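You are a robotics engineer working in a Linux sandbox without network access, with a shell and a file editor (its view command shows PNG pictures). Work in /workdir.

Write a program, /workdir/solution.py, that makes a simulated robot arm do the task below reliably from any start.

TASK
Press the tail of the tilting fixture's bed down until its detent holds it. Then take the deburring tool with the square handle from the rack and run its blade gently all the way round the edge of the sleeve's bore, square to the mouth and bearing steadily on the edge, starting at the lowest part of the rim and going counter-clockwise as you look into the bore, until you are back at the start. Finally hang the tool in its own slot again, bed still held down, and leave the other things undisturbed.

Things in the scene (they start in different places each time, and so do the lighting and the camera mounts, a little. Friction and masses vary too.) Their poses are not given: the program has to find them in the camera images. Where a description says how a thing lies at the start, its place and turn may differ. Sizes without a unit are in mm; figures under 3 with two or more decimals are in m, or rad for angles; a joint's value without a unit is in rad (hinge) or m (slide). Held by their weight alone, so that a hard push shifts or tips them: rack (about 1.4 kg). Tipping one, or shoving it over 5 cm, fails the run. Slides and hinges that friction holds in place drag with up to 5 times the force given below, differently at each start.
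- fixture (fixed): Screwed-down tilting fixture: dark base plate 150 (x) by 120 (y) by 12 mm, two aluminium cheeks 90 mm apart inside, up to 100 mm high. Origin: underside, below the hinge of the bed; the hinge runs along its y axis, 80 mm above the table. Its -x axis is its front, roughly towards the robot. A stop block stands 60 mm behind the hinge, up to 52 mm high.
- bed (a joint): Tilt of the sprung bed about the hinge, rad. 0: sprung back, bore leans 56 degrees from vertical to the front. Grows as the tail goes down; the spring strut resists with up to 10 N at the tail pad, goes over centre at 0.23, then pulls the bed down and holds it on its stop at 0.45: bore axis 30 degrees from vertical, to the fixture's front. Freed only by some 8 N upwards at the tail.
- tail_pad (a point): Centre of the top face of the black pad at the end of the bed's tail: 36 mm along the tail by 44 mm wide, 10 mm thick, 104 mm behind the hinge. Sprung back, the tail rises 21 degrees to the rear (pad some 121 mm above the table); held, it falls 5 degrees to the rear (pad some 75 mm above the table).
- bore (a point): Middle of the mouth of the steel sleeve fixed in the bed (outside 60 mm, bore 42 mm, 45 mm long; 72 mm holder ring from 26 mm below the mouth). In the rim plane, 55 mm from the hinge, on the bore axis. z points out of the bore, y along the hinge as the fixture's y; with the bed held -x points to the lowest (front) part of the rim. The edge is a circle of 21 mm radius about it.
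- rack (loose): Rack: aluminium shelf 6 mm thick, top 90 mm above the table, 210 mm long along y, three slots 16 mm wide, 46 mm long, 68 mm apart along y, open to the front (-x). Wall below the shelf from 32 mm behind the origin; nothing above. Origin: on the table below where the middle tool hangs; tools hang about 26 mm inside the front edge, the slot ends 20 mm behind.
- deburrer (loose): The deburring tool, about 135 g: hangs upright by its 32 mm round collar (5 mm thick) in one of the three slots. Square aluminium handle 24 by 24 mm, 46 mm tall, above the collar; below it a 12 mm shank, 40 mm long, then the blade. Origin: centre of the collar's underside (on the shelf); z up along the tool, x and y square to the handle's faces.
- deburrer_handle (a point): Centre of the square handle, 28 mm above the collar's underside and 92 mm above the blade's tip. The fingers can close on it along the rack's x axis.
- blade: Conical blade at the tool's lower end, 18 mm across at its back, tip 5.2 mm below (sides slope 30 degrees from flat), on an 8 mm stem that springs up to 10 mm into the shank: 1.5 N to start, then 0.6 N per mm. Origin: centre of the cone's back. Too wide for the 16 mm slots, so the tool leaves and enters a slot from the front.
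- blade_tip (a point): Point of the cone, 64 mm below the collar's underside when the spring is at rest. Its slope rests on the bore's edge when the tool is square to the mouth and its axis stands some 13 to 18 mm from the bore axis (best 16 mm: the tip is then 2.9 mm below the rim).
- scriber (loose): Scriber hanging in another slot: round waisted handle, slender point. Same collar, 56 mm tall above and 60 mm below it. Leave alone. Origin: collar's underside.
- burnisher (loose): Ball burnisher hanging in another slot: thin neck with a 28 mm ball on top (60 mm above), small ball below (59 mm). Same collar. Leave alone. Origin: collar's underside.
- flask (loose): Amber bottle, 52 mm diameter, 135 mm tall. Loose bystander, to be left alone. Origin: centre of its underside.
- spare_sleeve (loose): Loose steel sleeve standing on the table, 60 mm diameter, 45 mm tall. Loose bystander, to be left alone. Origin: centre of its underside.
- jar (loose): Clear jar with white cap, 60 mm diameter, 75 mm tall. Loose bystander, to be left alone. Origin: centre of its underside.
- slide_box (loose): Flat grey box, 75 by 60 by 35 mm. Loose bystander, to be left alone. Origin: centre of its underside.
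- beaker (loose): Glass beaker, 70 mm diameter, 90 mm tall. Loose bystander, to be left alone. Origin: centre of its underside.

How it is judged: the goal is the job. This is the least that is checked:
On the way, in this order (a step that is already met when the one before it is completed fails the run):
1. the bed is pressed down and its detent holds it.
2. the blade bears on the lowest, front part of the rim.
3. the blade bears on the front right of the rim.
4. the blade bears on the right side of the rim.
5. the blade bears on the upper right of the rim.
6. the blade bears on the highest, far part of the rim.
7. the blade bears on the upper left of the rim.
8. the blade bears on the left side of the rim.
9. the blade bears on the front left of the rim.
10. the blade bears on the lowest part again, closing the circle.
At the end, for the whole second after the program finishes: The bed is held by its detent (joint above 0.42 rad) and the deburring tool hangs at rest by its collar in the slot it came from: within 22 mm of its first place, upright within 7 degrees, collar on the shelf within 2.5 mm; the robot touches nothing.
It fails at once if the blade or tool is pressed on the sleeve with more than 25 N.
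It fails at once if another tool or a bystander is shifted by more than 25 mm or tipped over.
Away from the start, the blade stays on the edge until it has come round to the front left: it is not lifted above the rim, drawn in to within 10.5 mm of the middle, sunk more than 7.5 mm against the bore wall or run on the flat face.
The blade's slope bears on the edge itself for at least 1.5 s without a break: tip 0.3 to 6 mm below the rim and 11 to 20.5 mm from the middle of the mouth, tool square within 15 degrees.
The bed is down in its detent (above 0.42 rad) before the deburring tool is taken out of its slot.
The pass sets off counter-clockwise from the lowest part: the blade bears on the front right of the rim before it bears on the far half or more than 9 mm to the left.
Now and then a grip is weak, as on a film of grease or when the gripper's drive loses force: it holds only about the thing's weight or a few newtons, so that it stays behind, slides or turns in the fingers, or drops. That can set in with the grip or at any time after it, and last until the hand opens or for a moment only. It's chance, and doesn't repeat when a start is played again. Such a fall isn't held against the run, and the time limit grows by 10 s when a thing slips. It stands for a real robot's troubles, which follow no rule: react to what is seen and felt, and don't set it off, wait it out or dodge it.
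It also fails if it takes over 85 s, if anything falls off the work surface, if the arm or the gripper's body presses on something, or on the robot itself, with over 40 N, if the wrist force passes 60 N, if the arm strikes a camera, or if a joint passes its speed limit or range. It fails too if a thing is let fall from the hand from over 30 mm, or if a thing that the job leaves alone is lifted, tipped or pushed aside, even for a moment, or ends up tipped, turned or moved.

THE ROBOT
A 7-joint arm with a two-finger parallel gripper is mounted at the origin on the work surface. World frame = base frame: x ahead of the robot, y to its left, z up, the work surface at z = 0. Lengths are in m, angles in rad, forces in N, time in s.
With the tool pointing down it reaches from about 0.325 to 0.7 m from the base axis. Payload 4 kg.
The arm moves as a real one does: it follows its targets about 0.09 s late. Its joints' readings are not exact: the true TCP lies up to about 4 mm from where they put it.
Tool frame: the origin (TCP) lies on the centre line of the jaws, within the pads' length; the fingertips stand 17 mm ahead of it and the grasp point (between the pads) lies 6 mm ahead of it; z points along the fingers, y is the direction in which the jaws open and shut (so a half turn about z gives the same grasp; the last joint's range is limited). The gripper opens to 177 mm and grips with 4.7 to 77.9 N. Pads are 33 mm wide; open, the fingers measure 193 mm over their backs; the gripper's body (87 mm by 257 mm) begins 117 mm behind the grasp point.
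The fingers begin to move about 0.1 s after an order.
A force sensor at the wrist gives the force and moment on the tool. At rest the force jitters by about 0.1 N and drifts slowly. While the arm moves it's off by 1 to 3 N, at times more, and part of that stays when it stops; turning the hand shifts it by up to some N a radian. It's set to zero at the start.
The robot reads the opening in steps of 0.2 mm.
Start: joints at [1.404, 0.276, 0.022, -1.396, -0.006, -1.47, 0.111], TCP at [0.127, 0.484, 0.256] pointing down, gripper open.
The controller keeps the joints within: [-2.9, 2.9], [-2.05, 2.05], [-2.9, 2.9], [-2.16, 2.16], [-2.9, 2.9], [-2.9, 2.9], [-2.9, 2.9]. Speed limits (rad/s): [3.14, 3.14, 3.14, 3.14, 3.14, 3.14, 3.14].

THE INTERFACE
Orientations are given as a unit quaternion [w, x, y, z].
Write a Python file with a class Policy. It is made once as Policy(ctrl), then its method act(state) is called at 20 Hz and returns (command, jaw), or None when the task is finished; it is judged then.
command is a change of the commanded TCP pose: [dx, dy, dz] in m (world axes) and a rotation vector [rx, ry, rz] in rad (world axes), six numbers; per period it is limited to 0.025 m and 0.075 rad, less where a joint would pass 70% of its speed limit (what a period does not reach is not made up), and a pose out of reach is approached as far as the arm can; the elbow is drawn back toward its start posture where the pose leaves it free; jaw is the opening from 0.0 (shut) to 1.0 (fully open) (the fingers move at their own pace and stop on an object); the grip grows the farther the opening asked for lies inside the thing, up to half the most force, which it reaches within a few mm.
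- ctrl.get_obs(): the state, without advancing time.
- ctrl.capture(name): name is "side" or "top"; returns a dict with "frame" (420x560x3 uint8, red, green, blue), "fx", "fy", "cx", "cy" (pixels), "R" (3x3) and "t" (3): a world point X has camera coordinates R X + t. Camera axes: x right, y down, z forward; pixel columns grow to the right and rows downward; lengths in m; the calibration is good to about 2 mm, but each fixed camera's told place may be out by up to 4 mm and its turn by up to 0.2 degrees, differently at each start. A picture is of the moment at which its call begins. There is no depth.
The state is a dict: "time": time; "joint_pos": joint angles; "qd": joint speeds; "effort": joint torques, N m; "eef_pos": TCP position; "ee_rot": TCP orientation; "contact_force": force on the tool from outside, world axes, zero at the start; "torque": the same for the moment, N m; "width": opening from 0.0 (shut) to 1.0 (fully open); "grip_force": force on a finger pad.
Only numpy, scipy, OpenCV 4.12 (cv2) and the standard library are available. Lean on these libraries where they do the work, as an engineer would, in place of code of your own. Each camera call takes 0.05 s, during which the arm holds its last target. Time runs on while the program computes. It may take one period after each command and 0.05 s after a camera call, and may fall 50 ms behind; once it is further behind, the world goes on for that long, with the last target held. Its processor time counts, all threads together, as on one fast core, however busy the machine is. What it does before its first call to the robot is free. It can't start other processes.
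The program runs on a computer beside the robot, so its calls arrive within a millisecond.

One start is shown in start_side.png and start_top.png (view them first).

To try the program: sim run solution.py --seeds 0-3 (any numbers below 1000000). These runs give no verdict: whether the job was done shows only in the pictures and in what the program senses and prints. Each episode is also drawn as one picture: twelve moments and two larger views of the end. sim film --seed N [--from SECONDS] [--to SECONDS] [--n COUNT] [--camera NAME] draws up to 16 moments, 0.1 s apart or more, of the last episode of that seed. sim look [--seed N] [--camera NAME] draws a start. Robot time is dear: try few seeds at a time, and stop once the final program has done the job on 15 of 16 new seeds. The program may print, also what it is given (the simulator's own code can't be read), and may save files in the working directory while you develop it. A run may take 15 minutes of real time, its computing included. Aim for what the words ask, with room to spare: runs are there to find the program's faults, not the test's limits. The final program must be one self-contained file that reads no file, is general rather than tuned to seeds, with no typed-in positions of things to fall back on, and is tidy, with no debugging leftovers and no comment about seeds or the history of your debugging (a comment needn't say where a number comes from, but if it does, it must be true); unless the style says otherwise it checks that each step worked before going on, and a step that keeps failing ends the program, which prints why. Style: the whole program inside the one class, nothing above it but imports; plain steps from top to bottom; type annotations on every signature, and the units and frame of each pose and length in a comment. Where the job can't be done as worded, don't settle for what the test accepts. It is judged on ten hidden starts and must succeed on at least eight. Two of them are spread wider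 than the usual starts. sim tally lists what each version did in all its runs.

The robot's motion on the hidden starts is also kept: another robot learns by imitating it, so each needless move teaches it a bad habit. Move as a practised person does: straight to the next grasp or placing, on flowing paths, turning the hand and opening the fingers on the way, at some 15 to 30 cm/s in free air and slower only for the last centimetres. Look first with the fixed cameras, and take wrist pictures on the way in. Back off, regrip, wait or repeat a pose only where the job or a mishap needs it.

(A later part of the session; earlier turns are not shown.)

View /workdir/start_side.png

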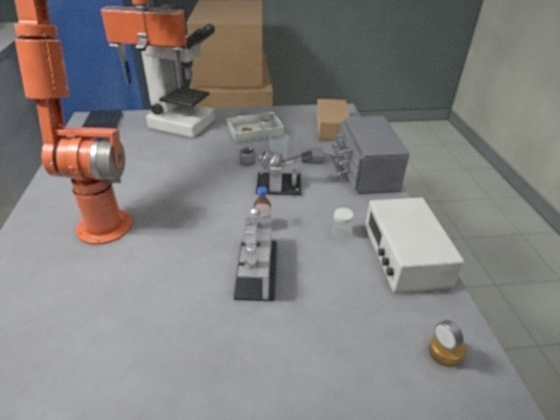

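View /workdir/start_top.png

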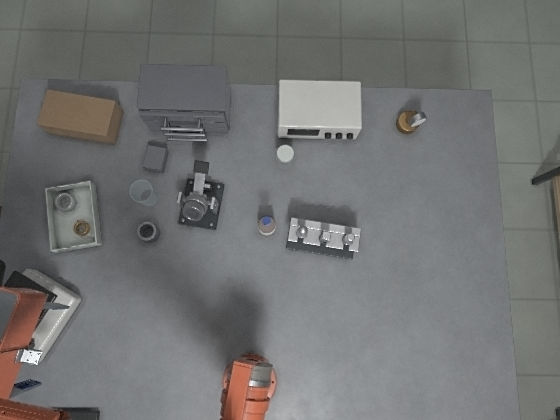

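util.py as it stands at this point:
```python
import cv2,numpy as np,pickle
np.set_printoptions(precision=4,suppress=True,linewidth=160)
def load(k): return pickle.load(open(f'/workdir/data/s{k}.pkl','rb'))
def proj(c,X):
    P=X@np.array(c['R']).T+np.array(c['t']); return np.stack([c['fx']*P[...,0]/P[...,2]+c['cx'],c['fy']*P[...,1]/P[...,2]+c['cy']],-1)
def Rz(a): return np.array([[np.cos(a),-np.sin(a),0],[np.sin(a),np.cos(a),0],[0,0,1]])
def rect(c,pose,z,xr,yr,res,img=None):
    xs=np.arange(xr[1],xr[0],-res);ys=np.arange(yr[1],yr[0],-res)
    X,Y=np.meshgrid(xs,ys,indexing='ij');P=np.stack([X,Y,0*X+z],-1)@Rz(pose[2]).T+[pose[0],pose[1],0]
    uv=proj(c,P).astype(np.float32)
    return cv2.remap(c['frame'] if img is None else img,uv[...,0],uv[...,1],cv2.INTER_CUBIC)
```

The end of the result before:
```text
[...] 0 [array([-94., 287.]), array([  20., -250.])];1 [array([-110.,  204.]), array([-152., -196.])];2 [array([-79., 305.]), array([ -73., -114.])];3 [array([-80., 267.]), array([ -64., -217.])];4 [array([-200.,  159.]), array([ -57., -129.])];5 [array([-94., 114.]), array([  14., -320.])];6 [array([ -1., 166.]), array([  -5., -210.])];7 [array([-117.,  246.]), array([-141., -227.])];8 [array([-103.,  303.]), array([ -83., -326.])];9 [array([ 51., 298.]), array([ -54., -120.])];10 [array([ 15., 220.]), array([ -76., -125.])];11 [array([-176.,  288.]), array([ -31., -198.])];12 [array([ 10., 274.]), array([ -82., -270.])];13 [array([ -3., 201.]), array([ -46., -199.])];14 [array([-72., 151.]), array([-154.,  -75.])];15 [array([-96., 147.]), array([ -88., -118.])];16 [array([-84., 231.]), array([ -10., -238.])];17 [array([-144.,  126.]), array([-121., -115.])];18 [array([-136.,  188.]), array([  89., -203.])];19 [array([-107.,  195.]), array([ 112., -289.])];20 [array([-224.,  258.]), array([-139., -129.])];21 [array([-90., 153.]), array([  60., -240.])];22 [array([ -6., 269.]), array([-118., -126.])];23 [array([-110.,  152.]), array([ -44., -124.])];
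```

```bash
cd /workdir; cat > vis2.py <<'E'
import itertools
import cv2
import numpy as np
from scipy.optimize import minimize
from scipy.spatial.transform import Rotation
class V:
    @staticmethod
    def frame(x=0.,y=0.,z=0.,yaw=0.,pitch=0.):
        T=np.eye(4);T[:3,:3]=Rotation.from_euler('ZY',[yaw,pitch]).as_matrix();T[:3,3]=x,y,z;return T
    @staticmethod
    def moved(T,P): return P@T[:3,:3].T+T[:3,3]
    def prism(s,name,outline,z0,z1,T=None):
        o=np.array(outline,float);P=np.array([np.c_[o,np.full(len(o),z)] for z in(z0,z1)])/1000
        return name,P if T is None else s.moved(T,P)
    def box(s,name,x,y,z,T=None): return s.prism(name,[(x[0],y[0]),(x[1],y[0]),(x[1],y[1]),(x[0],y[1])],*z,T)
    def disc(s,name,r,z,T=None):
        a=np.linspace(0,2*np.pi,16,endpoint=False);return s.prism(name,r*np.c_[np.cos(a),np.sin(a)],*z,T)
    def fixture(s,tilt=0.):
        tail=s.frame(z=.08,pitch=tilt-np.radians(20.8));bore=s.frame(z=.08,pitch=tilt-np.radians(55.8))
        return [s.box('plate',(-65,85),(-60,60),(0,12))]+[s.disc('bolt',5,(12,15),s.frame(x,y)) for x in(-.052,.072) for y in(-.045,.045)]+[s.box('stop',(54,66),(-20,20),(12,52)),s.box('cheek',(-18,18),(45,53),(12,100)),
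          s.box('tail',(10,87),(-15,15),(-6,2),tail),s.box('pad',(86,122),(-22,22),(-6,4),tail),s.disc('ring',36,(8,29),bore),s.disc('sleeve',30,(29,55),bore),s.disc('bore',21,(55,55),bore),s.box('cheek',(-18,18),(-53,-45),(12,100))]
    def rack(s):
        comb=[(x,y+dy) for y in(68,0,-68) for x,dy in((-26,8),(20,8),(20,-8),(-26,-8))]
        return [s.box('plate',(-40,60),(-105,105),(0,8)),s.box('wall',(32,44),(-105,105),(8,84)),s.prism('shelf',[(-26,-105),(44,-105),(44,105),(-26,105)]+comb,84,90)]
    def tool(s,kind,T,eye,n=''):
        parts=[s.disc('collar'+n,16,(0,5),T)]
        if kind==0: return parts+[s.box('grip'+n,(-12,12),(-12,12),(5,51),T)]
        if kind==1: return parts+[s.disc('grip'+n,s.RS,(5,56),T)]
        parts+=[s.disc('neck'+n,6,(5,40),T)]
        c=s.moved(T,np.array([0,0,.046]));d=eye-c;B=s.frame(*c,np.arctan2(d[1],d[0]),np.arctan2(np.hypot(*d[:2]),d[2]))
        return parts+[s.disc(f'ball{r}'+n,r,(0,0),B) for r in(14,8)]
    RS=10
    @staticmethod
    def project(c,X):
        P=X@c['R'].T+c['t'];return P[...,:2]/P[...,2:]*[c['fx'],c['fy']]+[c['cx'],c['cy']]
    def prep(s,cs,blur):
        c=dict(cs[0]);c['R']=np.array(c['R']);c['t']=np.array(c['t']);c['eye']=-c['R'].T@c['t']
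        g=np.mean([x['frame'] for x in cs],(0,3)).astype(np.float32);c['gray']=g/np.median(g);c['blur']=blur
        c['band']=s.band(c['gray'],.5)
        return c
    W=2.
    def band(s,im,blur):
        im=cv2.GaussianBlur(im,(0,0),blur);return im-cv2.GaussianBlur(im,(0,0),s.W)
    def window(s,c,model,T,margin):
        uv=s.project(c,s.moved(T,np.vstack([P.reshape(-1,3) for _,P in model])))
        return np.clip(np.r_[uv.min(0)-margin,uv.max(0)+margin+1],0,[560,420]*2).astype(int)
    def misfit(s,c,model,T,win,dbg=False):
        u0,v0,u1,v1=win;K=4
        canvas=np.zeros(((v1-v0)*K,(u1-u0)*K),np.uint8);ids={}
        for name,P in model:
            px=np.round(((s.project(c,s.moved(T,P))-[u0-.5,v0-.5])*K-.5)*16).astype(np.int32);n=px.shape[1]
            nx=np.roll(px[0],-1,0)-px[0];up=px[1]-px[0];facing=nx[:,0]*up[:,1]-nx[:,1]*up[:,0]<0
            for i in np.flatnonzero(facing):
                j=(i+1)%n;key=(name,i%2 if n!=16 else 0)
                cv2.fillConvexPoly(canvas,np.array([px[0,i],px[0,j],px[1,j],px[1,i]]),ids.setdefault(key,len(ids)+1),8,4)
            cv2.fillPoly(canvas,[px[1]],ids.setdefault(name,len(ids)+1),8,4)
        A=np.array([s.band(cv2.resize(cv2.compare(canvas,k,cv2.CMP_EQ),(u1-u0,v1-v0),interpolation=cv2.INTER_AREA).astype(np.float32)/255,c['blur']).ravel() for k in ids.values()])
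        y=c['band'][v0:v1,u0:u1].ravel();w=np.ones_like(y)
        for _ in range(2):
            Aw=A*w;r=y-np.linalg.solve(Aw@A.T+1e-3*np.eye(len(A),dtype=np.float32),Aw@y)@A;w=1/(1+(r/s.SC)**2)
        if dbg: return y.reshape(v1-v0,-1),(y-r).reshape(v1-v0,-1)
        return float(np.log1p((r/s.SC)**2).sum()-np.log1p((y/s.SC)**2).sum())
    SC=.06
    def search(s,c,edges):
        res=.003;m=50
        xs=np.arange(.13,.9,res);ys=np.arange(-.7,.6,res)
        X,Y=np.meshgrid(xs,ys,indexing='ij');G={};rows=[]
        for P,sign in edges:
            for a,b in zip(P,np.roll(P,-1,0)):
                L=np.linalg.norm(b-a);n=max(1,round(L/.006));d=(b-a)/L
                rows+=[(*(a+(b-a)*(k+.5)/n)[:2],-d[1]*sign,d[0]*sign,round((a+b)[2]/2,2)) for k in range(n)]
        rows=np.array(rows)
        for z in set(rows[:,4]):
            uv=s.project(c,np.dstack([X,Y,0*X+z])).astype(np.float32)
            r=cv2.remap(c['gray'],uv,None,cv2.INTER_LINEAR)
            gx,gy=cv2.Sobel(r,-1,0,1)/8,cv2.Sobel(r,-1,1,0)/8;n=np.hypot(gx,gy)+.02
            G[z]=gx/n,gy/n
        best=[];H,W=X.shape
        for a in np.radians(np.arange(-52,53,4)):
            R=s.frame(yaw=a)[:2,:2];S=np.zeros((H-2*m,W-2*m),np.float32)
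            for (i,j),n,z in zip(np.round(rows[:,:2]@R.T/res).astype(int)+m,(rows[:,2:4]@R.T).astype(np.float32),rows[:,4]):
                for k in(0,1): S+=n[k]*G[z][k][i:i+H-2*m,j:j+W-2*m]
            i,j=np.unravel_index(S.argmax(),S.shape);b=(S[i,j]/len(rows),xs[i+m],ys[j+m],a);best.append(b)
            S[max(i-8,0):i+8,max(j-8,0):j+8]=0;i,j=np.unravel_index(S.argmax(),S.shape);best.append((S[i,j]/len(rows),xs[i+m],ys[j+m],a))
        best.sort(reverse=True);b=best[0]
        return b,next(x[0] for x in best if np.hypot(x[1]-b[1],x[2]-b[2])>.02)
    def refine(s,c,model,p,free=3,step=2):
        win=s.window(c,model,s.frame(p[0],p[1],0,p[2]),5)
        def pose(q): return p+np.pad(q,(0,3-free))*[.001,.001,.012]
        def cost(q):
            x,y,a=pose(q);return s.misfit(c,model,s.frame(x,y,0,a),win)
        r=minimize(cost,np.zeros(free),method='Nelder-Mead',options=dict(initial_simplex=np.vstack([np.zeros(free),np.eye(free)*step]),xatol=.15,fatol=1e9))
        return pose(r.x),-r.fun
    def tools(s,cams,poses):
        out=np.zeros((len(cams),3,3,7))
        for ci,(c,p) in enumerate(zip(cams,poses)):
          T=s.frame(p[0],p[1],0,p[2]);eye=(c['eye']-T[:3,3])@T[:3,:3]
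          for k,y in enumerate((.068,0,-.068)):
            win=s.window(c,[s.box('',(-16,16),(-12,12),(15,56),s.frame(0,y,.09))],T,3)
            for j in range(3):
                for i,x in enumerate(np.arange(-3,4)*.002):
                    out[ci,k,j,i]=s.misfit(c,s.rack()+s.tool(j,s.frame(x,y,.09),eye),T,win)
        return out
E
cat > t3.py <<'E'
from util import *
from vis2 import *
import time
L='DSB SBD SDB SBD BSD BDS SDB SBD SBD DSB SBD BSD DSB SDB SBD DBS BSD SBD SBD DBS DSB DSB DBS DSB'.split()
v=V();D=[];PP=[];ims=[]
for k in range(24):
    d=load(k);t=time.time();top=v.prep(d['top'],.6);side=v.prep(d['side'],1.1);o=[];pp=[]
    Fm=v.fixture();Rm=v.rack();Rt=Rm+[p for y in(.068,0,-.068) for p in v.tool(1,v.frame(0,y,.09),None)]
    for M,E in((Fm,[(P[1],{'plate':-1,'pad':-1,'cheek':1}[n]) for n,P in Fm if n in('plate','pad','cheek')]),(Rt,[(Rm[0][1][1],-1),(Rm[2][1][1],1)])):
        b,b2=v.search(top,E);p,sc=v.refine(top,M,np.array(b[1:]));q,s2=v.refine(side,M,p,2,4)
        o+=[f'{b[0]:.2f}/{b2:.2f}',round(sc),round(s2),((q-p)[:2]*1000).round(1)];pp+=[p,q]
        for c,x in((top,p),(side,q)):
            T=v.frame(x[0],x[1],0,x[2]);a,b=v.misfit(c,M,T,v.window(c,M,T,5),True)
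            if k<4: ims.append(cv2.resize(np.clip(np.vstack([a,b])*400+128,0,255).astype(np.uint8),(220,440),interpolation=cv2.INTER_CUBIC))
    PP.append(pp);t1=time.time()-t
    S=-v.tools([top,side],[p,q]);mg=[]
    for W in(S[0],S[1],S.sum(0)):
        W=W.max(-1);sc={''.join('DSB'[j] for j in pm):sum(W[i,j] for i,j in enumerate(pm)) for pm in itertools.permutations(range(3))}
        mg.append(round(float(sc[L[k]]-max(x for n,x in sc.items() if n.index('D')!=L[k].index('D')))))
    print(k,*o,mg,S[:,L[k].index('D'),0].argmax(-1)*2-6,round(t1,2),round(time.time()-t,2))
PP=np.array(PP);np.save('/tmp/pp2.npy',PP)
for i in(0,2):e=(PP[:,i+1]-PP[:,i])*1000;print(e.mean(0),e.std(0))
e=(PP[:,1]-PP[:,0]-PP[:,3]+PP[:,2])*1000;print(e.mean(0),e.std(0))
cv2.imwrite('/tmp/a.png',np.vstack([np.hstack(ims[:8]),np.hstack(ims[8:])]))
E
OMP_NUM_THREADS=1 python3 t3.py
```

View /tmp/a.png

```text
0 0.64/0.30 1691 1152 [-6.  -1.6] 0.69/0.39 2164 1534 [-4.2 -2.4] [45, -43, 61] [6 4] 0.88 0.99
1 0.72/0.35 1777 887 [  4.6 -11.4] 0.48/0.34 1691 894 [  3.7 -10.3] [68, -44, 96] [2 0] 0.87 0.98
2 0.76/0.34 1694 1119 [-3.2  2.3] 0.56/0.39 1601 2439 [-0.4  1.6] [26, 267, 282] [2 0] 0.8 0.9
3 0.80/0.39 1522 981 [-0.2 -4.3] 0.56/0.35 1232 2057 [ 0.9 -0.3] [22, 137, 178] [4 4] 0.82 0.93
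4 0.78/0.36 1889 1039 [-0.6  3.9] 0.51/0.32 1778 1748 [2.6 0.7] [34, 111, 199] [ 0 -4] 0.7 0.8
5 0.76/0.36 1784 943 [-1.   3.5] 0.52/0.34 2143 1177 [3.5 0.3] [73, 34, 97] [2 0] 0.71 0.81
6 0.76/0.38 1913 923 [3.5 6.3] 0.41/0.27 1694 1377 [3.2 4.8] [37, 4, 49] [-2 -2] 0.73 0.84
7 0.82/0.37 2113 1043 [-1.9 -3.7] 0.64/0.37 1784 2224 [ 0.4 -2.7] [36, 4, 42] [-2 -2] 0.76 0.86
8 0.67/0.34 1146 996 [-0.7  4.5] 0.61/0.35 1457 1611 [-1.4  2.2] [64, 118, 208] [4 4] 0.77 0.88
9 0.79/0.31 2003 802 [-11.    0.9] 0.51/0.26 1929 2103 [-7.5 -1.7] [35, 166, 228] [0 0] 0.84 0.94
10 0.76/0.35 1761 754 [-1.4 11. ] 0.44/0.26 1809 757 [-1.3  6.2] [103, 33, 152] [ 2 -2] 0.76 0.86
11 0.74/0.32 2020 879 [-7.1  2.6] 0.63/0.37 1970 2891 [-2.5  1.4] [145, 67, 190] [6 4] 0.77 0.88
12 0.70/0.44 1925 867 [4.9 4.3] 0.43/0.26 1308 972 [5.9 1.7] [5, 54, 70] [2 2] 0.88 0.99
13 0.73/0.32 1666 1005 [-5.9  2.2] 0.38/0.26 1977 2295 [-4.2  3.2] [73, 212, 257] [-2 -4] 0.94 1.05
14 0.62/0.32 1489 626 [ -1.1 -11.7] 0.55/0.31 2536 1779 [-0.7 -5.1] [74, 101, 182] [2 0] 0.86 0.97
15 0.79/0.33 1669 952 [ 3.9 -4. ] 0.50/0.29 1619 2211 [ 3.3 -4.9] [67, 176, 248] [2 2] 0.77 0.87
16 0.75/0.32 1964 1083 [-0.7  0.8] 0.56/0.34 2045 1637 [2.9 2.6] [69, 16, 140] [-2 -4] 0.78 0.89
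17 0.64/0.31 1311 1025 [-1.1 -6.5] 0.48/0.32 2099 2082 [-0.8 -1.9] [105, 29, 163] [2 2] 0.81 0.91
18 0.73/0.35 1454 701 [-0.2  8.4] 0.55/0.32 2081 1312 [1.9 4. ] [48, 0, 99] [2 2] 0.78 0.88
19 0.71/0.30 1654 1071 [-1.6 -0.1] 0.55/0.35 2435 1759 [-0.5 -3.3] [57, 38, 108] [2 2] 0.78 0.88
20 0.65/0.30 1872 1311 [-0.5 -1.1] 0.55/0.34 986 1609 [1.5 0.7] [23, 11, 43] [4 2] 0.79 0.9
21 0.52/0.33 1049 1260 [-6.3 -7.5] 0.56/0.33 820 1199 [-6.1 -9.2] [24, 67, 97] [0 2] 0.73 0.83
22 0.55/0.42 1288 725 [-2.2  4.1] 0.48/0.37 1336 1487 [0.8 1.1] [50, 99, 171] [2 0] 0.76 0.87
23 0.74/0.36 1682 1108 [-6.8 -3.4] 0.55/0.34 2831 1918 [-4.9  0.7] [55, 58, 113] [4 0] 0.77 0.87
[-1.7787 -0.027   0.    ] [3.8329 5.6236 0.    ]
[-0.1723 -0.445   0.    ] [3.3402 3.9479 0.    ]
[-1.6064  0.418   0.    ] [1.5878 2.9825 0.    ]
```

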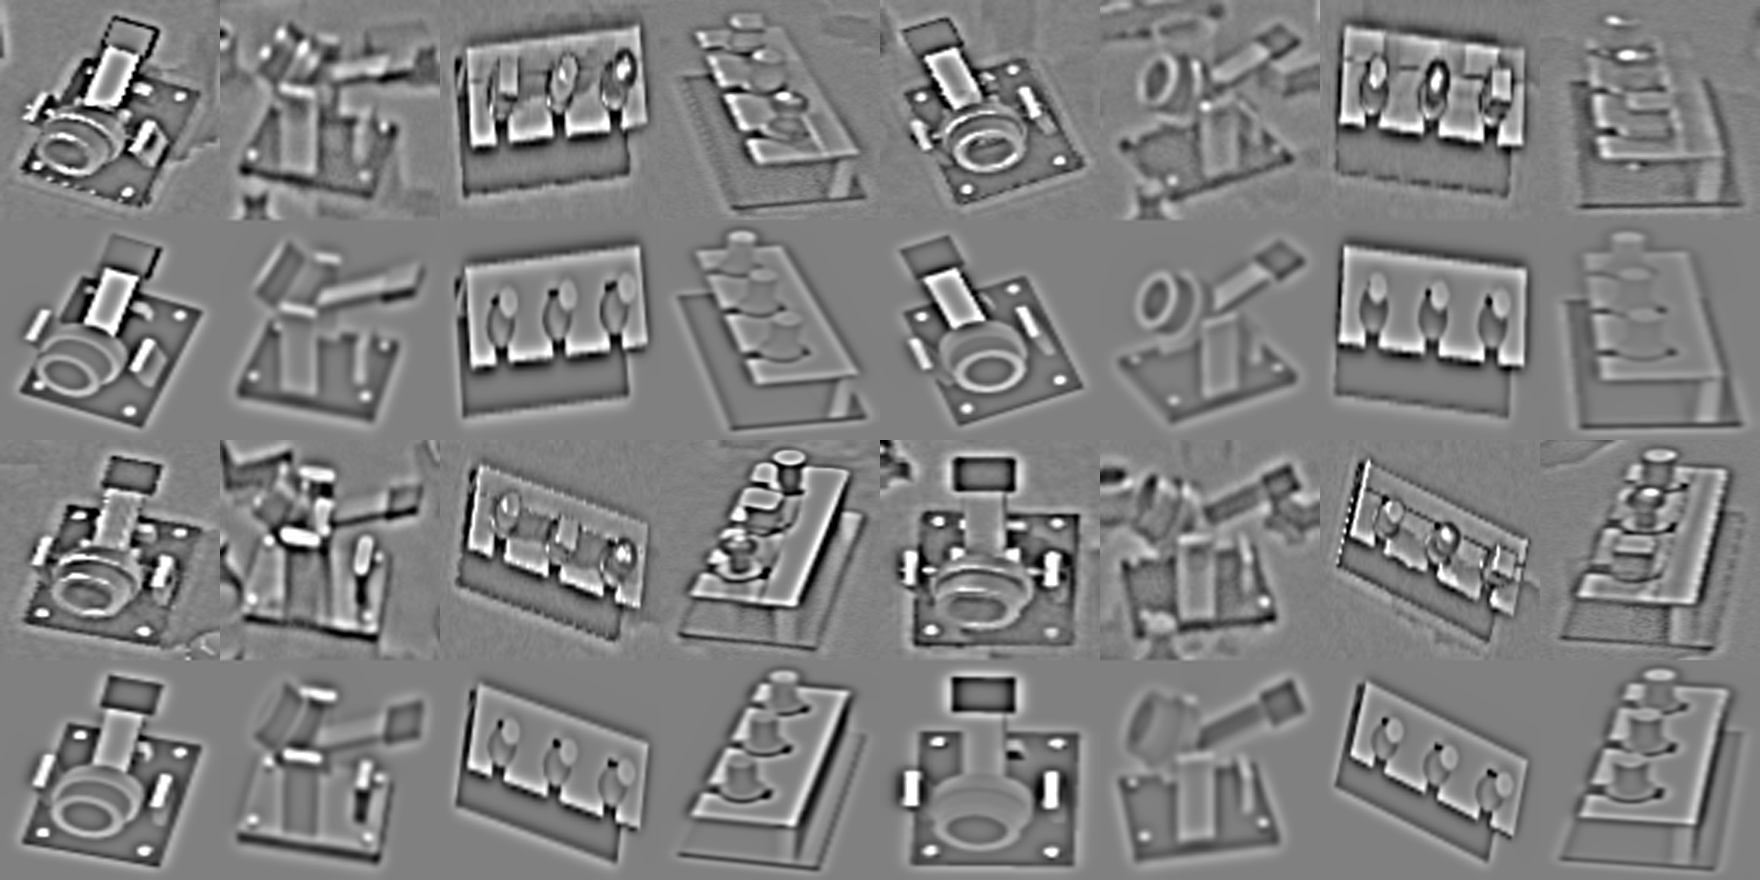

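```bash
cd /workdir; cat > t4.py <<'E'
from util import *
from vis2 import *
from multiprocessing import Pool
cv2.setNumThreads(1)
L='DSB SBD SDB SBD BSD BDS SDB SBD SBD DSB SBD BSD DSB SDB SBD DBS BSD SBD SBD DBS DSB DSB DBS DSB'.split()
PP=np.load('/tmp/pp2.npy')
def ev(a):
  W,SC,RS,bt,bs=a;v=V();v.W=W;v.SC=SC;v.RS=RS;out=[]
  for k in range(24):
    d=load(k);cams=[v.prep(d['top'],bt),v.prep(d['side'],bs)];ps=PP[k,2:]
    S=-v.tools(cams,ps);dx=((S[0]+.5*S[1]).argmax(-1)-3)*.002;sc={}
    for pm in itertools.permutations(range(3)):
        r=[]
        for c,p in zip(cams,ps):
            T=v.frame(p[0],p[1],0,p[2]);eye=(c['eye']-T[:3,3])@T[:3,:3]
            M=v.rack()+[x for i,j in enumerate(pm) for x in v.tool(j,v.frame(dx[i,j],.068*(1-i),.09),eye,str(i))]
            r.append(-v.misfit(c,M,T,v.window(c,[v.box('',(-22,22),(-86,86),(90,150))],T,2)))
        r+=[sum(S[ci,i,j].max() for i,j in enumerate(pm)) for ci in(0,1)]
        sc[''.join('DSB'[j] for j in pm)]=np.array([r[0],r[1],r[0]+.5*r[1],r[2],r[3],r[2]+.5*r[3]])
    out.append(sc[L[k]]-np.max([x for n,x in sc.items() if n.index('D')!=L[k].index('D')],0))
  out=np.array(out);return a,(out.min(0)/np.median(out,0)).round(2),(out.mean(0)/out.std(0)).round(2),out.min(0).round()
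with Pool(4) as p:
  for r in p.map(ev,[(2,.06,10,.6,1.1),(2,.03,10,.6,1.1),(2,.015,10,.6,1.1),(1.3,.03,10,.6,1.1),(3,.03,10,.6,1.1),(2,.03,9,.6,1.1),(2,.03,11,.6,1.1),(2,.03,10,.45,.8),(1.3,.015,10,.45,.8),(2,.03,10,.6,1.4),(1.3,.008,10,.5,1),(2,.03,8,.6,1.1)]): print(*r)
E
OMP_NUM_THREADS=1 python3 t4.py
```

```text
(2, 0.06, 10, 0.6, 1.1) [ 0.14 -0.44  0.27  0.1  -0.78  0.3 ] [1.89 1.05 2.47 1.81 0.93 2.25] [  8. -25.  32.   5. -44.  30.]
(2, 0.03, 10, 0.6, 1.1) [-0.14 -0.17  0.31 -0.13 -0.87  0.26] [1.83 1.07 2.38 1.74 0.99 2.16] [ -9. -14.  53.  -9. -81.  38.]
(2, 0.015, 10, 0.6, 1.1) [ 0.07 -0.31  0.3  -0.2  -1.16  0.21] [1.82 1.04 2.18 1.59 0.97 2.08] [   5.  -36.   60.  -15. -138.   38.]
(1.3, 0.03, 10, 0.6, 1.1) [-0.02 -0.24  0.22 -0.14 -0.83  0.16] [1.63 1.08 2.26 1.56 1.01 2.13] [ -1. -12.  28.  -8. -42.  18.]
(3, 0.03, 10, 0.6, 1.1) [ 0.09 -0.68  0.29 -0.01 -0.77  0.16] [2.02 0.93 2.15 1.91 0.94 2.06] [  8. -74.  54.  -1. -94.  24.]
(2, 0.03, 9, 0.6, 1.1) [ 0.   -0.56  0.32  0.03 -1.28  0.27] [1.73 0.96 2.43 1.63 0.91 2.3 ] [  0. -43.  61.   2. -97.  40.]
(2, 0.03, 11, 0.6, 1.1) [-0.44 -0.2   0.31 -0.36 -0.85  0.18] [1.51 1.11 2.   1.17 1.02 1.74] [-20. -18.  41. -15. -81.  20.]
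(2, 0.03, 10, 0.45, 0.8) [-0.23 -0.36  0.3  -0.27 -1.18  0.2 ] [1.85 1.01 2.1  1.7  0.93 2.05] [-16. -27.  50. -17. -86.  30.]
(1.3, 0.015, 10, 0.45, 0.8) [-0.46 -0.27  0.08 -0.52 -1.42  0.07] [1.24 1.05 1.72 1.28 0.96 1.8 ] [-25. -26.  12. -28. -91.  11.]
(2, 0.03, 10, 0.6, 1.4) [-0.14 -0.29  0.3  -0.13 -1.09  0.3 ] [1.79 1.14 2.61 1.74 1.03 2.22] [  -9.  -24.   50.   -9. -103.   39.]
(1.3, 0.008, 10, 0.5, 1) [-0.29 -0.7   0.14 -0.57 -1.3   0.1 ] [1.21 1.   1.81 1.21 0.99 1.74] [ -17.  -79.   27.  -36. -105.   16.]
(2, 0.03, 8, 0.6, 1.1) [-0.11 -1.43  0.34 -0.07 -1.76  0.17] [1.66 0.84 2.42 1.56 0.81 2.28] [  -9.  -91.   59.   -6. -103.   24.]
```

```bash
cd /workdir; cat > solution.py <<'E'
import itertools
from collections import deque
from typing import Any, Callable, Generator, Optional, Sequence

import cv2
import numpy as np
from scipy.optimize import least_squares, minimize
from scipy.spatial.transform import Rotation


class Policy:
    """Latch the tilting bed, deburr the edge of its bore and hang the tool up again.

    Lengths are in m, angles in rad and forces in N, unless a comment says otherwise.
    A frame is a 4x4 matrix from its own axes to the world's.
    A hand pose is [x, y, z, heading, lean]: the grasp point in the world, the heading of
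    the (always level) jaw axis, and the turn about that axis away from pointing down.
    """

    Step = Generator[tuple[np.ndarray, float], None, Any]  # yields one command per period
    Solid = tuple[str, np.ndarray]  # name and the (2, n, 3) corners of a prism's two ends, m

    PERIOD = 0.05  # s
    FAST = 0.28  # m/s in free air
    TURN_RATE = 1.0  # rad/s
    STROKE = 0.177  # m, full opening of the jaws
    GAP = 0.056  # m, opening with which the fingers pass the handle
    GRASP_AHEAD = 0.006  # m from the TCP to the grasp point, along the fingers
    FINGERTIP = 0.011  # m from the grasp point to the fingertips
    SENSOR_BEHIND = 0.24  # m from the grasp point back to the force sensor

    SLOTS = (0.068, 0.0, -0.068)  # m, rack y
    SHELF = 0.090  # m, world z of the shelf's top
    GRIP_HEIGHT = 0.027  # m from the collar's underside up to the grasp point
    TIP_DEPTH = 0.064  # m from the collar's underside down to the blade's tip
    # The hand holds the tool at this slant (rad). In line with the fingers, the tool could not
    # be brought square to a bore near the robot: the elbow would reach its limit.
    SLANT = np.radians(20)

    BORE_TILT = np.radians(30)  # rad from vertical, bed held
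    EDGE = 0.021  # m, radius of the bore
    BLADE = 0.009  # m, radius of the cone's back
    SLOPE = np.tan(np.radians(30))  # rise of the cone per radius
    TRACK = 0.016  # m from the bore's axis to the tool's during the pass
    PRELOAD, SPRING = 1.5, 600.0  # N and N/m of the blade's spring
    BEARING = 3.6  # N along the tool during the pass
    PASS_TIME = 8.0  # s

    class Failure(Exception):
        """A step did not work."""

    def __init__(self, ctrl: Any) -> None:
        self.ctrl = ctrl
        self.jaw = 1.0
        self.steps = self.job()

    def act(self, state: dict) -> Optional[tuple[np.ndarray, float]]:
        self.state = state
        try:
            return next(self.steps, None)
        except self.Failure as why:
            print(f"Stopped at {state['time']:.1f} s: {why}")
            return None

    # ------------------------------------------------------------------ the job

    def job(self) -> Step:
        self.start_servo()
        self.survey()
        yield from self.press_bed()
        yield from self.take_tool()
        yield from self.enter_bore()
        yield from self.find_edge()
        yield from self.go_round()
        yield from self.hang_tool()
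        print("Done.")

    def survey(self) -> None:
        """Find the fixture, the rack and the deburring tool in the fixed cameras."""
        top, side = self.look("top", 2), self.look("side", 2)
        fixture, rack = self.fixture_model(0.0), self.rack_model()
        ends = dict(fixture)
        outlines = [(ends["plate"][1], -1), (ends["pad"][1], -1)]
        outlines += [(corners[1], 1) for name, corners in fixture if name == "cheek"]
        fixture_top = self.refine(top, fixture, self.search(top, outlines, "fixture"), 3)
        fixture_side = self.refine(side, fixture, fixture_top, 2)

        ends = dict(rack)
        outlines = [(ends["plate"][1, [3, 0]], -1), (ends["shelf"][1], 1)]
        for y in self.SLOTS:
            rack = rack + self.tool_model("scriber", self.frame(0, y, self.SHELF), top["eye"], "")
        rack_top = self.refine(top, rack, self.search(top, outlines, "rack"), 3)
        rack_side = self.refine(side, rack, rack_top, 2)

        # Each camera's mount is a little out, so meet between the two; the side camera looks
        # along y and counts for less there.
        share, most = np.array([0.5, 0.25, 0.0]), 0.012
        x, y, self.fixture_yaw = fixture_top + share * np.clip(fixture_side - fixture_top, -most, most)
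        self.fixture = self.frame(x, y, 0, self.fixture_yaw)
        self.fixture_from_side = self.frame(*fixture_side[:2], 0, fixture_side[2])
        self.bore = self.fixture @ self.frame(z=0.080, pitch=-self.BORE_TILT) @ self.frame(z=0.055)
        x, y, self.rack_yaw = rack_top + share * np.clip(rack_side - rack_top, -most, most)
        slot_y, self.hang_x = self.identify_tool([(top, rack_top, 1.0), (side, rack_side, 0.5)])
        self.slot = self.frame(x, y, 0, self.rack_yaw) @ self.frame(0, slot_y, self.SHELF)

    def press_bed(self) -> Step:
        """Push the tail pad over centre with the shut fingers, following its arc."""
        def fingertips_at(x: float, z: float) -> np.ndarray:  # m, fixture frame
            point = self.place(self.fixture, [x, 0, z + self.FINGERTIP])
            return np.r_[point, self.fixture_yaw, 0.0]

        self.jaw = 0.0
        route = [(fingertips_at(0.090, 0.185), self.FAST)]
        for bottom in (0.084, 0.079):
            route += [(fingertips_at(0.096, 0.135), 0.16), (fingertips_at(0.103, 0.100), 0.06),
                      (fingertips_at(0.104, bottom), 0.06)]
            if (yield from self.glide(route, lambda: self.state["contact_force"][2] > 30)):
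                raise self.Failure("the tail of the bed does not give way")
            yield from self.pause(0.1)
            if self.state["contact_force"][2] < 4 and self.bed_is_down():
                return
            route = []
        raise self.Failure("the bed does not stay down")

    def take_tool(self) -> Step:
        """Grip the handle and lift the collar off the shelf."""
        clear = self.ref + [0, 0, 0.12, 0, 0]
        self.jaw = 0.0
        route = [(clear, 0.25), (self.in_slot(self.hang_x, 0, 0.10), self.FAST),
                 (self.in_slot(self.hang_x, 0, 0.05), 0.2), (self.in_slot(self.hang_x, 0, 0), 0.09)]
        self.jaw = self.GAP / self.STROKE
        if (yield from self.glide(route, lambda: self.state["contact_force"][2] > 10)):
            raise self.Failure("the fingers met something on the way to the handle")
        self.jaw = 0.0
        yield from self.pause(0.15)
        self.tare()
        yield from self.pause(1.0, lambda: self.state["grip_force"] > 30)
        yield from self.pause(0.1)
        if not 0.022 < self.opening() < 0.028:
            raise self.Failure(f"the fingers closed to {self.opening():.4f} m, not on the square handle")
        yield from self.glide([(self.in_slot(self.hang_x, 0, 0.008), 0.03)], smooth=4)

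    def enter_bore(self) -> Step:
        """Draw the tool out of the slot, carry it over and dip the blade into the bore."""
        route = [(self.in_slot(-0.048, 0, 0.016), 0.09), (self.in_slot(-0.048, 0, 0.06), 0.18),
                 (self.in_slot(-0.048, 0, 0.165), 0.25), (self.in_bore([0, 0, 0.06]), self.FAST),
                 (self.in_bore([0, 0, 0.015]), 0.12), (self.in_bore([-0.002, 0, -0.010]), 0.04)]
        yield from self.glide(route)
        yield from self.pause(0.25)
        self.tare()

    def find_edge(self) -> Step:
        """Feel for the front wall, then ride up it and out on to the blade's slope."""
        self.touches = []
        self.rim = np.array([0.0, 0.0, 0.0, 0.2])
        self.aim = np.array([-0.002, 0.0, -0.010])  # m, tip target in the bore frame
        for _ in range(140):
            tip, force = self.feel(sliding=False)
            push = np.hypot(*force[:2])
            if self.touches and np.hypot(*(tip - self.rim[:3])[:2]) > self.TRACK - 0.001:
                return
            outward = np.clip(0.008 * (1.4 - push), -0.010, 0.005 if self.touches else 0.011)
            upward = 0.006 * np.clip(push - 0.4, 0, 1)
            sideways = np.clip(2 * (self.rim[1] - self.aim[1]), -0.003, 0.003)
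            self.aim += np.array([-outward, sideways, upward]) * self.PERIOD
            yield self.servo(self.in_bore(self.aim))
        raise self.Failure("the blade did not find the edge")

    def go_round(self) -> Step:
        """Load the blade's spring and run once round, a little past the start."""
        depth = (self.EDGE - self.TRACK) * self.SLOPE + (self.BEARING - self.PRELOAD) / self.SPRING
        times = np.arange(-0.9, self.PASS_TIME + 0.3, self.PERIOD)
        rate = np.clip(np.minimum(times, self.PASS_TIME - times) / 0.6, 0, 1)
        angles = np.radians(370) * np.cumsum(rate) / rate.sum()
        offset = np.r_[self.aim[0] + self.TRACK, self.aim[1], self.aim[2] + depth]
        for angle in angles:
            tip, force = self.feel(sliding=angle > 0.2)
            offset += np.clip(0.3 * (self.rim[:3] - offset), -0.0003, 0.0003)
            self.aim = offset - [self.TRACK * np.cos(angle), self.TRACK * np.sin(angle), depth]
            yield self.servo(self.in_bore(self.aim), stiffen=0.5)

    def hang_tool(self) -> Step:
        """Carry the tool back, feed it into its slot, set it down and withdraw."""
        route = [(self.in_bore(self.aim + [0.002, 0, 0.012]), 0.05), (self.in_bore([0, 0, 0.06]), 0.2),
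                 (self.in_slot(-0.048, 0, 0.165), self.FAST), (self.in_slot(-0.048, 0, 0.05), 0.22),
                 (self.in_slot(-0.048, 0, 0.012), 0.12), (self.in_slot(-0.042, 0, 0.007), 0.05)]
        yield from self.glide(route)
        self.tare()
        x, y, z = -0.042, 0.0, 0.007  # m, collar in the slot frame
        for _ in range(120):
            force = self.force_at(0.04) @ self.slot[:3, :3]
            if x > self.hang_x - 0.0005:
                break
            speed = min(0.025 if x < -0.024 else 0.05, 0.01 + 4 * (self.hang_x - x))
            x += speed * np.clip(1 + force[0] / 1.5, -0.5, 1) * self.PERIOD
            y += 0.004 * (force[1] - np.clip(force[1], -0.3, 0.3)) * self.PERIOD
            yield self.servo(self.in_slot(x, y, z))
        else:
            raise self.Failure("the tool does not go into its slot")
        while self.force_at(0.0)[2] < 1.5:
            if z < -0.008:
                raise self.Failure("the collar did not come down on the shelf")
            z -= (0.02 if z > 0.002 else 0.008) * self.PERIOD
            yield self.servo(self.in_slot(x, y, z))
        self.jaw = self.GAP / self.STROKE
        yield from self.pause(1.0, lambda: self.opening() > 0.036)
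        yield from self.glide([(self.in_slot(x, y, 0.08), 0.2)])

    # ------------------------------------------------------------------ touch

    def tare(self) -> None:
        self.zero = np.mean(list(self.wrenches)[-4:], axis=0)

    def opening(self) -> float:
        """Gap between the pads, m."""
        return self.state["width"] * self.STROKE

    def force_at(self, below: float) -> np.ndarray:
        """Force (world axes) on the tool at `below` m from the grasp point along its axis."""
        force, moment = np.split(np.r_[self.state["contact_force"], self.state["torque"]] - self.zero, 2)
        hand = self.measured()[1]
        lever = hand.apply([0, 0, self.SENSOR_BEHIND]) + below * self.tool_axis(hand)
        return (np.cross(moment, lever) + lever * (lever @ force)) / (lever @ lever)

    def tool_axis(self, hand: Rotation) -> np.ndarray:
        """Unit vector from the handle towards the blade, world axes."""
        return hand.apply([np.sin(self.SLANT), 0, np.cos(self.SLANT)])

    def feel(self, sliding: bool) -> tuple[np.ndarray, np.ndarray]:
        """Return the unsprung tip and the force on it (bore frame), and refit the rim."""
        reach = self.GRIP_HEIGHT + self.TIP_DEPTH
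        grasp, hand = self.measured()
        tip = (grasp + reach * self.tool_axis(hand) - self.bore[:3, 3]) @ self.bore[:3, :3]
        force = self.force_at(reach - 0.008) @ self.bore[:3, :3]
        push = np.hypot(*force[:2])
        on_wall = push > 0.6 and force[2] < 0.2 * push and not sliding
        on_slope = force[2] > self.PRELOAD + 0.4 and push > 0.35 * force[2]
        if on_wall or on_slope:
            height = tip[2] + (force[2] - self.PRELOAD) / self.SPRING
            self.touches.append((*tip[:2], height, np.arctan2(force[1], force[0]), on_wall, sliding))
            self.rim = least_squares(self.rim_misfit, self.rim, args=(np.array(self.touches),),
                                     x_scale=[0.001, 0.001, 0.001, 0.1], loss="soft_l1", max_nfev=6).x
        return tip, force

    def rim_misfit(self, rim: np.ndarray, touches: np.ndarray) -> np.ndarray:
        """Misfits, in standard deviations, of a rim [x, y, z (bore frame), friction angle]."""
        x, y, height, bearing, on_wall, sliding = touches.T
        radius = np.hypot(rim[0] - x, rim[1] - y)
        wall = (radius - self.EDGE + self.BLADE) / 0.0012
        slope = (height - rim[2] + (self.EDGE - radius) * self.SLOPE) / 0.0010
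        turn = np.sin(bearing - np.arctan2(rim[1] - y, rim[0] - x) - rim[3] * sliding)
        prior = (rim - [0, 0, 0, 0.2]) / [0.006, 0.003, 0.003, 0.08]
        return np.r_[np.where(on_wall, wall, slope), turn / np.where(sliding, 0.3, 0.8), prior]

    # ------------------------------------------------------------------ motion

    @staticmethod
    def frame(x: float = 0, y: float = 0, z: float = 0, yaw: float = 0, pitch: float = 0) -> np.ndarray:
        matrix = np.eye(4)
        matrix[:3, :3] = Rotation.from_euler("ZY", [yaw, pitch]).as_matrix()
        matrix[:3, 3] = x, y, z
        return matrix

    @staticmethod
    def place(frame: np.ndarray, points: Any) -> np.ndarray:
        return np.asarray(points) @ frame[:3, :3].T + frame[:3, 3]

    @staticmethod
    def orientation(pose: np.ndarray) -> Rotation:
        return Rotation.from_euler("ZXZ", [pose[3], pose[4] + np.pi, -np.pi / 2])

    def in_slot(self, x: float, y: float, z: float) -> np.ndarray:
        """Hand pose that holds the tool upright, its collar at x, y, z (m, slot frame)."""
        return np.r_[self.place(self.slot, [x, y, z + self.GRIP_HEIGHT]), self.rack_yaw, -self.SLANT]

    def in_bore(self, tip: Sequence[float]) -> np.ndarray:
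        """Hand pose that holds the tool square to the mouth, its tip at `tip` (m, bore frame)."""
        grasp = self.place(self.bore, np.add(tip, [0, 0, self.GRIP_HEIGHT + self.TIP_DEPTH]))
        return np.r_[grasp, self.fixture_yaw - np.pi / 2, self.BORE_TILT - self.SLANT]

    def measured(self) -> tuple[np.ndarray, Rotation]:
        """Grasp point (m, world) and orientation of the hand as the joints read."""
        hand = Rotation.from_quat(np.roll(self.state["ee_rot"], -1))
        return self.state["eef_pos"] + hand.apply([0, 0, self.GRASP_AHEAD]), hand

    def start_servo(self) -> None:
        grasp, hand = self.measured()
        jaw_axis = hand.apply([0, 1, 0])
        self.ref = np.r_[grasp, np.arctan2(jaw_axis[1], jaw_axis[0]), 0.0]
        self.recent = deque([self.ref] * 3, maxlen=3)
        self.sent = (np.array(self.state["eef_pos"]), hand)
        self.trim = np.zeros(6)  # m and rad, world axes: standing error of the commanded pose
        self.wrenches = deque(maxlen=20)
        self.zero = np.zeros(6)

    def servo(self, pose: np.ndarray, stiffen: float = 0.0) -> tuple[np.ndarray, float]:
        """Command for a hand pose, corrected by how the arm has followed the earlier ones."""
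        self.wrenches.append(np.r_[self.state["contact_force"], self.state["torque"]])
        due = 0.8 * self.recent[0] + 0.2 * self.recent[1]
        grasp, hand = self.measured()
        error = np.r_[due[:3] - grasp, (self.orientation(due) * hand.inv()).as_rotvec()]
        error = np.clip(error, -0.01, 0.01)
        self.trim += 1.0 * self.PERIOD * error
        fix = self.trim + stiffen * error
        turn = Rotation.from_rotvec(fix[3:]) * self.orientation(pose)
        tcp = pose[:3] + fix[:3] - turn.apply([0, 0, self.GRASP_AHEAD])
        command = np.r_[tcp - self.sent[0], (turn * self.sent[1].inv()).as_rotvec()]
        self.sent, self.ref = (tcp, turn), pose
        self.recent.append(pose)
        return command, self.jaw

    def glide(self, route: list[tuple[np.ndarray, float]], stop: Callable[[], bool] = lambda: False,
              smooth: int = 10) -> Step:
        """Flow through (hand pose, m/s) legs, rounding the corners; True if `stop` cut it short."""
        poses, times = [self.ref], [0.0]
        for pose, speed in route:
            change = pose - poses[-1]
            times.append(times[-1] + max(np.linalg.norm(change[:3]) / speed,
                                         np.abs(change[3:]).max() / self.TURN_RATE, 1e-3))
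            poses.append(pose)
        window = np.hanning(smooth + 2)[1:-1]
        ticks = np.arange(2 - smooth, times[-1] / self.PERIOD + smooth) * self.PERIOD
        path = [np.convolve(np.interp(ticks, times, track), window / window.sum(), "valid")
                for track in np.transpose(poses)]
        for pose in np.transpose(path):
            if stop():
                return True
            yield self.servo(pose)
        return False

    def pause(self, seconds: float, stop: Callable[[], bool] = lambda: False) -> Step:
        """Hold still; True if `stop` ended the wait."""
        for _ in range(round(seconds / self.PERIOD)):
            if stop():
                return True
            yield self.servo(self.ref)
        return False

    # ------------------------------------------------------------------ models (sizes in mm)

    def prism(self, name: str, outline: Any, z: tuple[float, float],
              frame: Optional[np.ndarray] = None) -> Solid:
        """Prism over a counter-clockwise outline between two heights (mm, in `frame`)."""
        corners = np.array([np.c_[outline, np.full(len(outline), end)] for end in z]) / 1000
        return name, corners if frame is None else self.place(frame, corners)

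    def box(self, name: str, x: tuple[float, float], y: tuple[float, float], z: tuple[float, float],
            frame: Optional[np.ndarray] = None) -> Solid:
        return self.prism(name, [(x[0], y[0]), (x[1], y[0]), (x[1], y[1]), (x[0], y[1])], z, frame)

    def rod(self, name: str, radius: float, z: tuple[float, float], frame: np.ndarray) -> Solid:
        angles = np.linspace(0, 2 * np.pi, 16, endpoint=False)
        return self.prism(name, radius * np.c_[np.cos(angles), np.sin(angles)], z, frame)

    def fixture_model(self, tilt: float) -> list[Solid]:
        """The fixture in its own frame, bed at `tilt` rad; later solids hide earlier ones."""
        tail = self.frame(z=0.080, pitch=tilt - np.radians(20.8))
        bore = self.frame(z=0.080, pitch=tilt - np.radians(55.8))
        bolts = [self.rod("bolt", 5, (12, 15), self.frame(x, y))
                 for x in (-0.052, 0.072) for y in (-0.045, 0.045)]
        return [self.box("plate", (-65, 85), (-60, 60), (0, 12)), *bolts,
                self.box("stop", (54, 66), (-20, 20), (12, 52)),
                self.box("cheek", (-18, 18), (45, 53), (12, 100)),
                self.box("tail", (10, 87), (-15, 15), (-6, 2), tail),
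                self.box("pad", (86, 122), (-22, 22), (-6, 4), tail),
                self.rod("ring", 36, (8, 29), bore), self.rod("sleeve", 30, (29, 55), bore),
                self.rod("bore", 21, (55, 55), bore),
                self.box("cheek", (-18, 18), (-53, -45), (12, 100))]

    def rack_model(self) -> list[Solid]:
        """The empty rack in its own frame."""
        slots = [(x, 1000 * y + side) for y in self.SLOTS
                 for x, side in ((-26, 8), (20, 8), (20, -8), (-26, -8))]
        return [self.box("plate", (-40, 60), (-105, 105), (0, 8)),
                self.box("wall", (32, 44), (-105, 105), (8, 84)),
                self.prism("shelf", [(-26, -105), (44, -105), (44, 105), (-26, 105)] + slots, (84, 90))]

    def tool_model(self, kind: str, frame: np.ndarray, eye: np.ndarray, tag: str) -> list[Solid]:
        """What shows of a tool above the shelf; `frame` and `eye` (m) are in the rack's frame."""
        collar = self.rod("collar" + tag, 16, (0, 5), frame)
        if kind == "deburrer":
            return [collar, self.box("handle" + tag, (-12, 12), (-12, 12), (5, 51), frame)]
        if kind == "scriber":
            return [collar, self.rod("handle" + tag, 9.5, (5, 56), frame)]
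        centre = self.place(frame, [0, 0, 0.046])
        dx, dy, dz = eye - centre
        facing = self.frame(*centre, np.arctan2(dy, dx), np.arctan2(np.hypot(dx, dy), dz))
        return [collar, self.rod("neck" + tag, 6, (5, 40), frame),
                self.rod("ball" + tag, 14, (0, 0), facing), self.rod("gleam" + tag, 8, (0, 0), facing)]

    # ------------------------------------------------------------------ vision

    def look(self, name: str, shots: int) -> dict:
        """A camera's calibration and its picture as brightness and as fine detail."""
        pictures = [self.ctrl.capture(name) for _ in range(shots)]
        view = dict(pictures[0], R=np.array(pictures[0]["R"]), t=np.array(pictures[0]["t"]))
        gray = np.mean([picture["frame"] for picture in pictures], axis=(0, 3)).astype(np.float32)
        view["gray"] = gray / np.median(gray)
        view["detail"] = self.detail(view["gray"], 0.5)
        view["blur"] = {"top": 0.6, "side": 1.2}[name]  # pixels
        view["eye"] = -view["R"].T @ view["t"]  # m, world
        return view

    @staticmethod
    def detail(image: np.ndarray, blur: float) -> np.ndarray:
        image = cv2.GaussianBlur(image, (0, 0), blur)
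        return image - cv2.GaussianBlur(image, (0, 0), 2.0)

    @staticmethod
    def project(view: dict, points: np.ndarray) -> np.ndarray:
        """Pixels of world points (m)."""
        local = points @ view["R"].T + view["t"]
        return local[..., :2] / local[..., 2:] * [view["fx"], view["fy"]] + [view["cx"], view["cy"]]

    def window(self, view: dict, model: list[Solid], frame: np.ndarray, margin: int) -> np.ndarray:
        """Pixel bounds [left, top, right, bottom] round a model."""
        pixels = self.project(view, self.place(frame, np.vstack([c.reshape(-1, 3) for _, c in model])))
        bounds = np.r_[pixels.min(0) - margin, pixels.max(0) + margin + 1]
        return np.clip(bounds, 0, view["gray"].shape[::-1] * 2).astype(int)

    def match(self, view: dict, model: list[Solid], frame: np.ndarray, window: np.ndarray) -> float:
        """How much of the window's detail the model explains, each face at its best brightness."""
        left, top, right, bottom = window
        size, zoom = (right - left, bottom - top), 4
        canvas, faces = np.zeros((size[1] * zoom, size[0] * zoom), np.uint8), {}
        for name, corners in model:
            pixels = (self.project(view, self.place(frame, corners)) - [left - 0.5, top - 0.5]) * zoom - 0.5
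            low, high = np.round(pixels * 16).astype(np.int32)
            along, up = np.roll(low, -1, axis=0) - low, high - low
            for i in np.flatnonzero(along[:, 0] * up[:, 1] < along[:, 1] * up[:, 0]):
                j = (i + 1) % len(low)
                face = faces.setdefault((name, 0 if len(low) == 16 else i % 2), len(faces) + 1)
                cv2.fillConvexPoly(canvas, np.array([low[i], low[j], high[j], high[i]]), face, shift=4)
            cv2.fillPoly(canvas, [high], faces.setdefault(name, len(faces) + 1), shift=4)
        masks = [cv2.resize(cv2.compare(canvas, face, cv2.CMP_EQ), size, interpolation=cv2.INTER_AREA)
                 for face in faces.values()]
        basis = np.array([self.detail(mask / np.float32(255), view["blur"]).ravel() for mask in masks])
        seen = view["detail"][top:bottom, left:right].ravel()
        weights, noise = np.ones_like(seen), 0.05
        for _ in range(2):
            weighted = basis * weights
            shades = np.linalg.solve(weighted @ basis.T + 1e-3 * np.eye(len(basis)), weighted @ seen)
            weights = 1 / (1 + ((seen - shades.astype(np.float32) @ basis) / noise) ** 2)
        return float(np.log(weights * (1 + (seen / noise) ** 2)).sum())

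    def search(self, view: dict, outlines: list[tuple[np.ndarray, int]], what: str) -> np.ndarray:
        """Rough [x, y, yaw] (world) of a thing from its bright (+1) and dark (-1) level outlines."""
        cell, border = 0.003, 50  # m, cells
        grid = np.dstack(np.meshgrid(np.arange(0.1, 0.9, cell), np.arange(-0.75, 0.65, cell), indexing="ij"))
        points, normals, levels = [], [], []
        for corners, shade in outlines:
            ends = np.roll(corners, -1, axis=0) if len(corners) > 2 else corners[1:]
            for a, b in zip(corners, ends):
                length = np.linalg.norm(b - a)
                count = max(1, round(length / 0.006))
                points += [(a + (b - a) * (k + 0.5) / count)[:2] for k in range(count)]
                normals += [shade * np.array([a[1] - b[1], b[0] - a[0]]) / length] * count
                levels += [round((a[2] + b[2]) / 2, 2)] * count
        slopes = {}
        for z in set(levels):
            pixels = self.project(view, np.dstack([grid, np.full(grid.shape[:2], z)]))
            plan = cv2.remap(view["gray"], pixels.astype(np.float32), None, cv2.INTER_LINEAR)
            slope = np.array([cv2.Sobel(plan, -1, 0, 1), cv2.Sobel(plan, -1, 1, 0)]) / 8
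            slopes[z] = slope / (np.hypot(*slope) + 0.02)
        rows, columns = np.array(grid.shape[:2]) - 2 * border
        best, found = 0.25, None
        for yaw in np.radians(np.arange(-56, 57, 4)):
            turn = self.frame(yaw=yaw)[:2, :2].T
            votes = np.zeros((rows, columns), np.float32)
            shifts = np.round(np.array(points) @ turn / cell).astype(int) + border
            for (i, j), normal, z in zip(shifts, (np.array(normals) @ turn).astype(np.float32), levels):
                for k in (0, 1):
                    votes += normal[k] * slopes[z][k, i:i + rows, j:j + columns]
            i, j = np.unravel_index(votes.argmax(), votes.shape)
            if votes[i, j] / len(points) > best:
                best, found = votes[i, j] / len(points), np.r_[grid[i + border, j + border], yaw]
        if found is None:
            raise self.Failure(f"the {what} is not to be seen")
        return found

    def refine(self, view: dict, model: list[Solid], guess: np.ndarray, free: int) -> np.ndarray:
        """Best [x, y, yaw] (world) of a model near a guess, varying the first `free` of them."""
        window = self.window(view, model, self.frame(*guess[:2], 0, guess[2]), 5)
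        unit = np.diag([0.003, 0.003, 0.03])[:free]

        def cost(steps: np.ndarray) -> float:
            x, y, yaw = guess + steps @ unit
            return -self.match(view, model, self.frame(x, y, 0, yaw), window)

        options = {"initial_simplex": np.vstack([np.zeros(free), np.eye(free)]), "xatol": 0.06, "fatol": np.inf}
        return guess + minimize(cost, np.zeros(free), method="Nelder-Mead", options=options).x @ unit

    def identify_tool(self, views: list[tuple[dict, np.ndarray, float]]) -> tuple[float, float]:
        """Rack y and x (m) of the deburring tool, from (view, rack [x, y, yaw] in it, weight)."""
        def score(tools: list[tuple[str, float, float]], region: Solid) -> float:
            total = 0.0
            for view, (x, y, yaw), weight in views:
                rack = self.frame(x, y, 0, yaw)
                eye = self.place(np.linalg.inv(rack), view["eye"])
                model = self.rack_model()
                for kind, along, slot in tools:
                    model += self.tool_model(kind, self.frame(along, slot, self.SHELF), eye, kind)
                total += weight * self.match(view, model, rack, self.window(view, [region], rack, 3))
            return total

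        kinds, hangs = ("deburrer", "scriber", "burnisher"), {}
        for kind, slot in itertools.product(kinds, self.SLOTS):
            region = self.box("", (-16, 16), (-12, 12), (15, 56), self.frame(0, slot, self.SHELF))
            hangs[kind, slot] = max(np.linspace(-0.006, 0.006, 7), key=lambda x: score([(kind, x, slot)], region))
        region = self.box("", (-22, 22), (-86, 86), (90, 150))
        orders = [[(kind, hangs[kind, slot], slot) for kind, slot in zip(order, self.SLOTS)]
                  for order in itertools.permutations(kinds)]
        best = max(orders, key=lambda tools: score(tools, region))
        return next((slot, along) for kind, along, slot in best if kind == "deburrer")

    def bed_is_down(self) -> bool:
        """Whether the side camera shows the bed on its stop rather than sprung back."""
        view, models = self.look("side", 1), [self.fixture_model(tilt) for tilt in (0.0, 0.45)]
        window = self.window(view, models[0] + models[1], self.fixture_from_side, 3)
        back, down = (self.match(view, model, self.fixture_from_side, window) for model in models)
        return down > back
E
cat > mkdev.py <<'E'
import sys
src=open('solution.py').read()
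src+='''
import pickle as _pk, time as _tm, os as _os
_B=Policy
class _C:
    def __init__(s,c,o): s.c=c;s.o=o
    def get_obs(s): return s.c.get_obs()
    def capture(s,n):
        r=s.c.capture(n);s.o.pics.append((s.o.state['time'],n,r));return r
class Policy(_B):
    def __init__(s,c):
        s.log=[];s.pics=[];s.felt=None;super().__init__(_C(c,s))
    def feel(s,*a,**k):
        r=super().feel(*a,**k);s.felt=(r[0].copy(),r[1].copy(),s.rim.copy(),s.aim.copy());return r
    def act(s,st):
        s.felt=None
        try: r=super().act(st)
        except Exception:
            import traceback;print(traceback.format_exc());r=None
        g=s.steps;names=[]
        while g is not None and hasattr(g,'gi_code'): names.append(g.gi_code.co_name);g=g.gi_yieldfrom
        names=[n for n in names if n not in('glide','pause','carry')]
        if hasattr(s,'ref'): s.log.append(dict(st,cmd=np.r_[s.ref[:3]-s.orientation(s.ref).apply([0,0,.006]),s.ref[3:]],tag=names[-1] if names else '',jaw=s.jaw,felt=s.felt,trim=s.trim.copy()))
        if r is None:
            for n in('top','side'): s.ctrl.capture(n)
            f=f'/workdir/logs/r{_tm.time_ns()//1000000%10**9}.pkl'
            _pk.dump((s.log,s.pics,{k:v for k,v in s.__dict__.items() if isinstance(v,(np.ndarray,float))}),open(f,'wb'))
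            print(f,'fix',np.r_[s.fixture[:2,3],s.fixture_yaw].round(3),'slot',np.r_[s.slot[:2,3],s.rack_yaw,s.hang_x].round(3),'rim',(getattr(s,'rim',np.zeros(4))*1000).round(1))
            P=[l['felt'] for l in s.log if l['felt'] is not None and l['tag']=='go_round'][18:]
            if P:
                tip=np.array([p[0] for p in P]);F=np.array([p[1] for p in P]);r_=np.hypot(*(tip-s.rim[:3])[:,:2].T)*1000
                print('pass r %.1f..%.1f Fa %.1f..%.1f ratio %.2f..%.2f'%(r_.min(),r_.max(),F[:,2].min(),F[:,2].max(),(np.hypot(*F[:,:2].T)/F[:,2]).min(),(np.hypot(*F[:,:2].T)/F[:,2]).max()), 'jointmargin %.2f'%(np.array([2.9,2.05,2.9,2.16,2.9,2.9,2.9])-np.abs([l['joint_pos'] for l in s.log])).min())
        return r
'''
if len(sys.argv)>1: src+=open(sys.argv[1]).read()
open('dev.py','w').write(src)
E
python3 -c "
from solution import *
p=Policy(None);q=np.array([0,0,0,0,-p.SLANT]);h=p.orientation(q);print(h.as_matrix().round(2),p.tool_axis(h))
q=np.array([0,0,0,-np.pi/2,p.BORE_TILT-p.SLANT]);print(p.tool_axis(p.orientation(q)))"
```

```text
[[ 0.    1.    0.  ]
 [ 0.94 -0.   -0.34]
 [-0.34  0.   -0.94]] [ 5.81444164e-17 -1.89779605e-16 -1.00000000e+00]
[ 5.00000000e-01  2.51550943e-17 -8.66025404e-01]
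```

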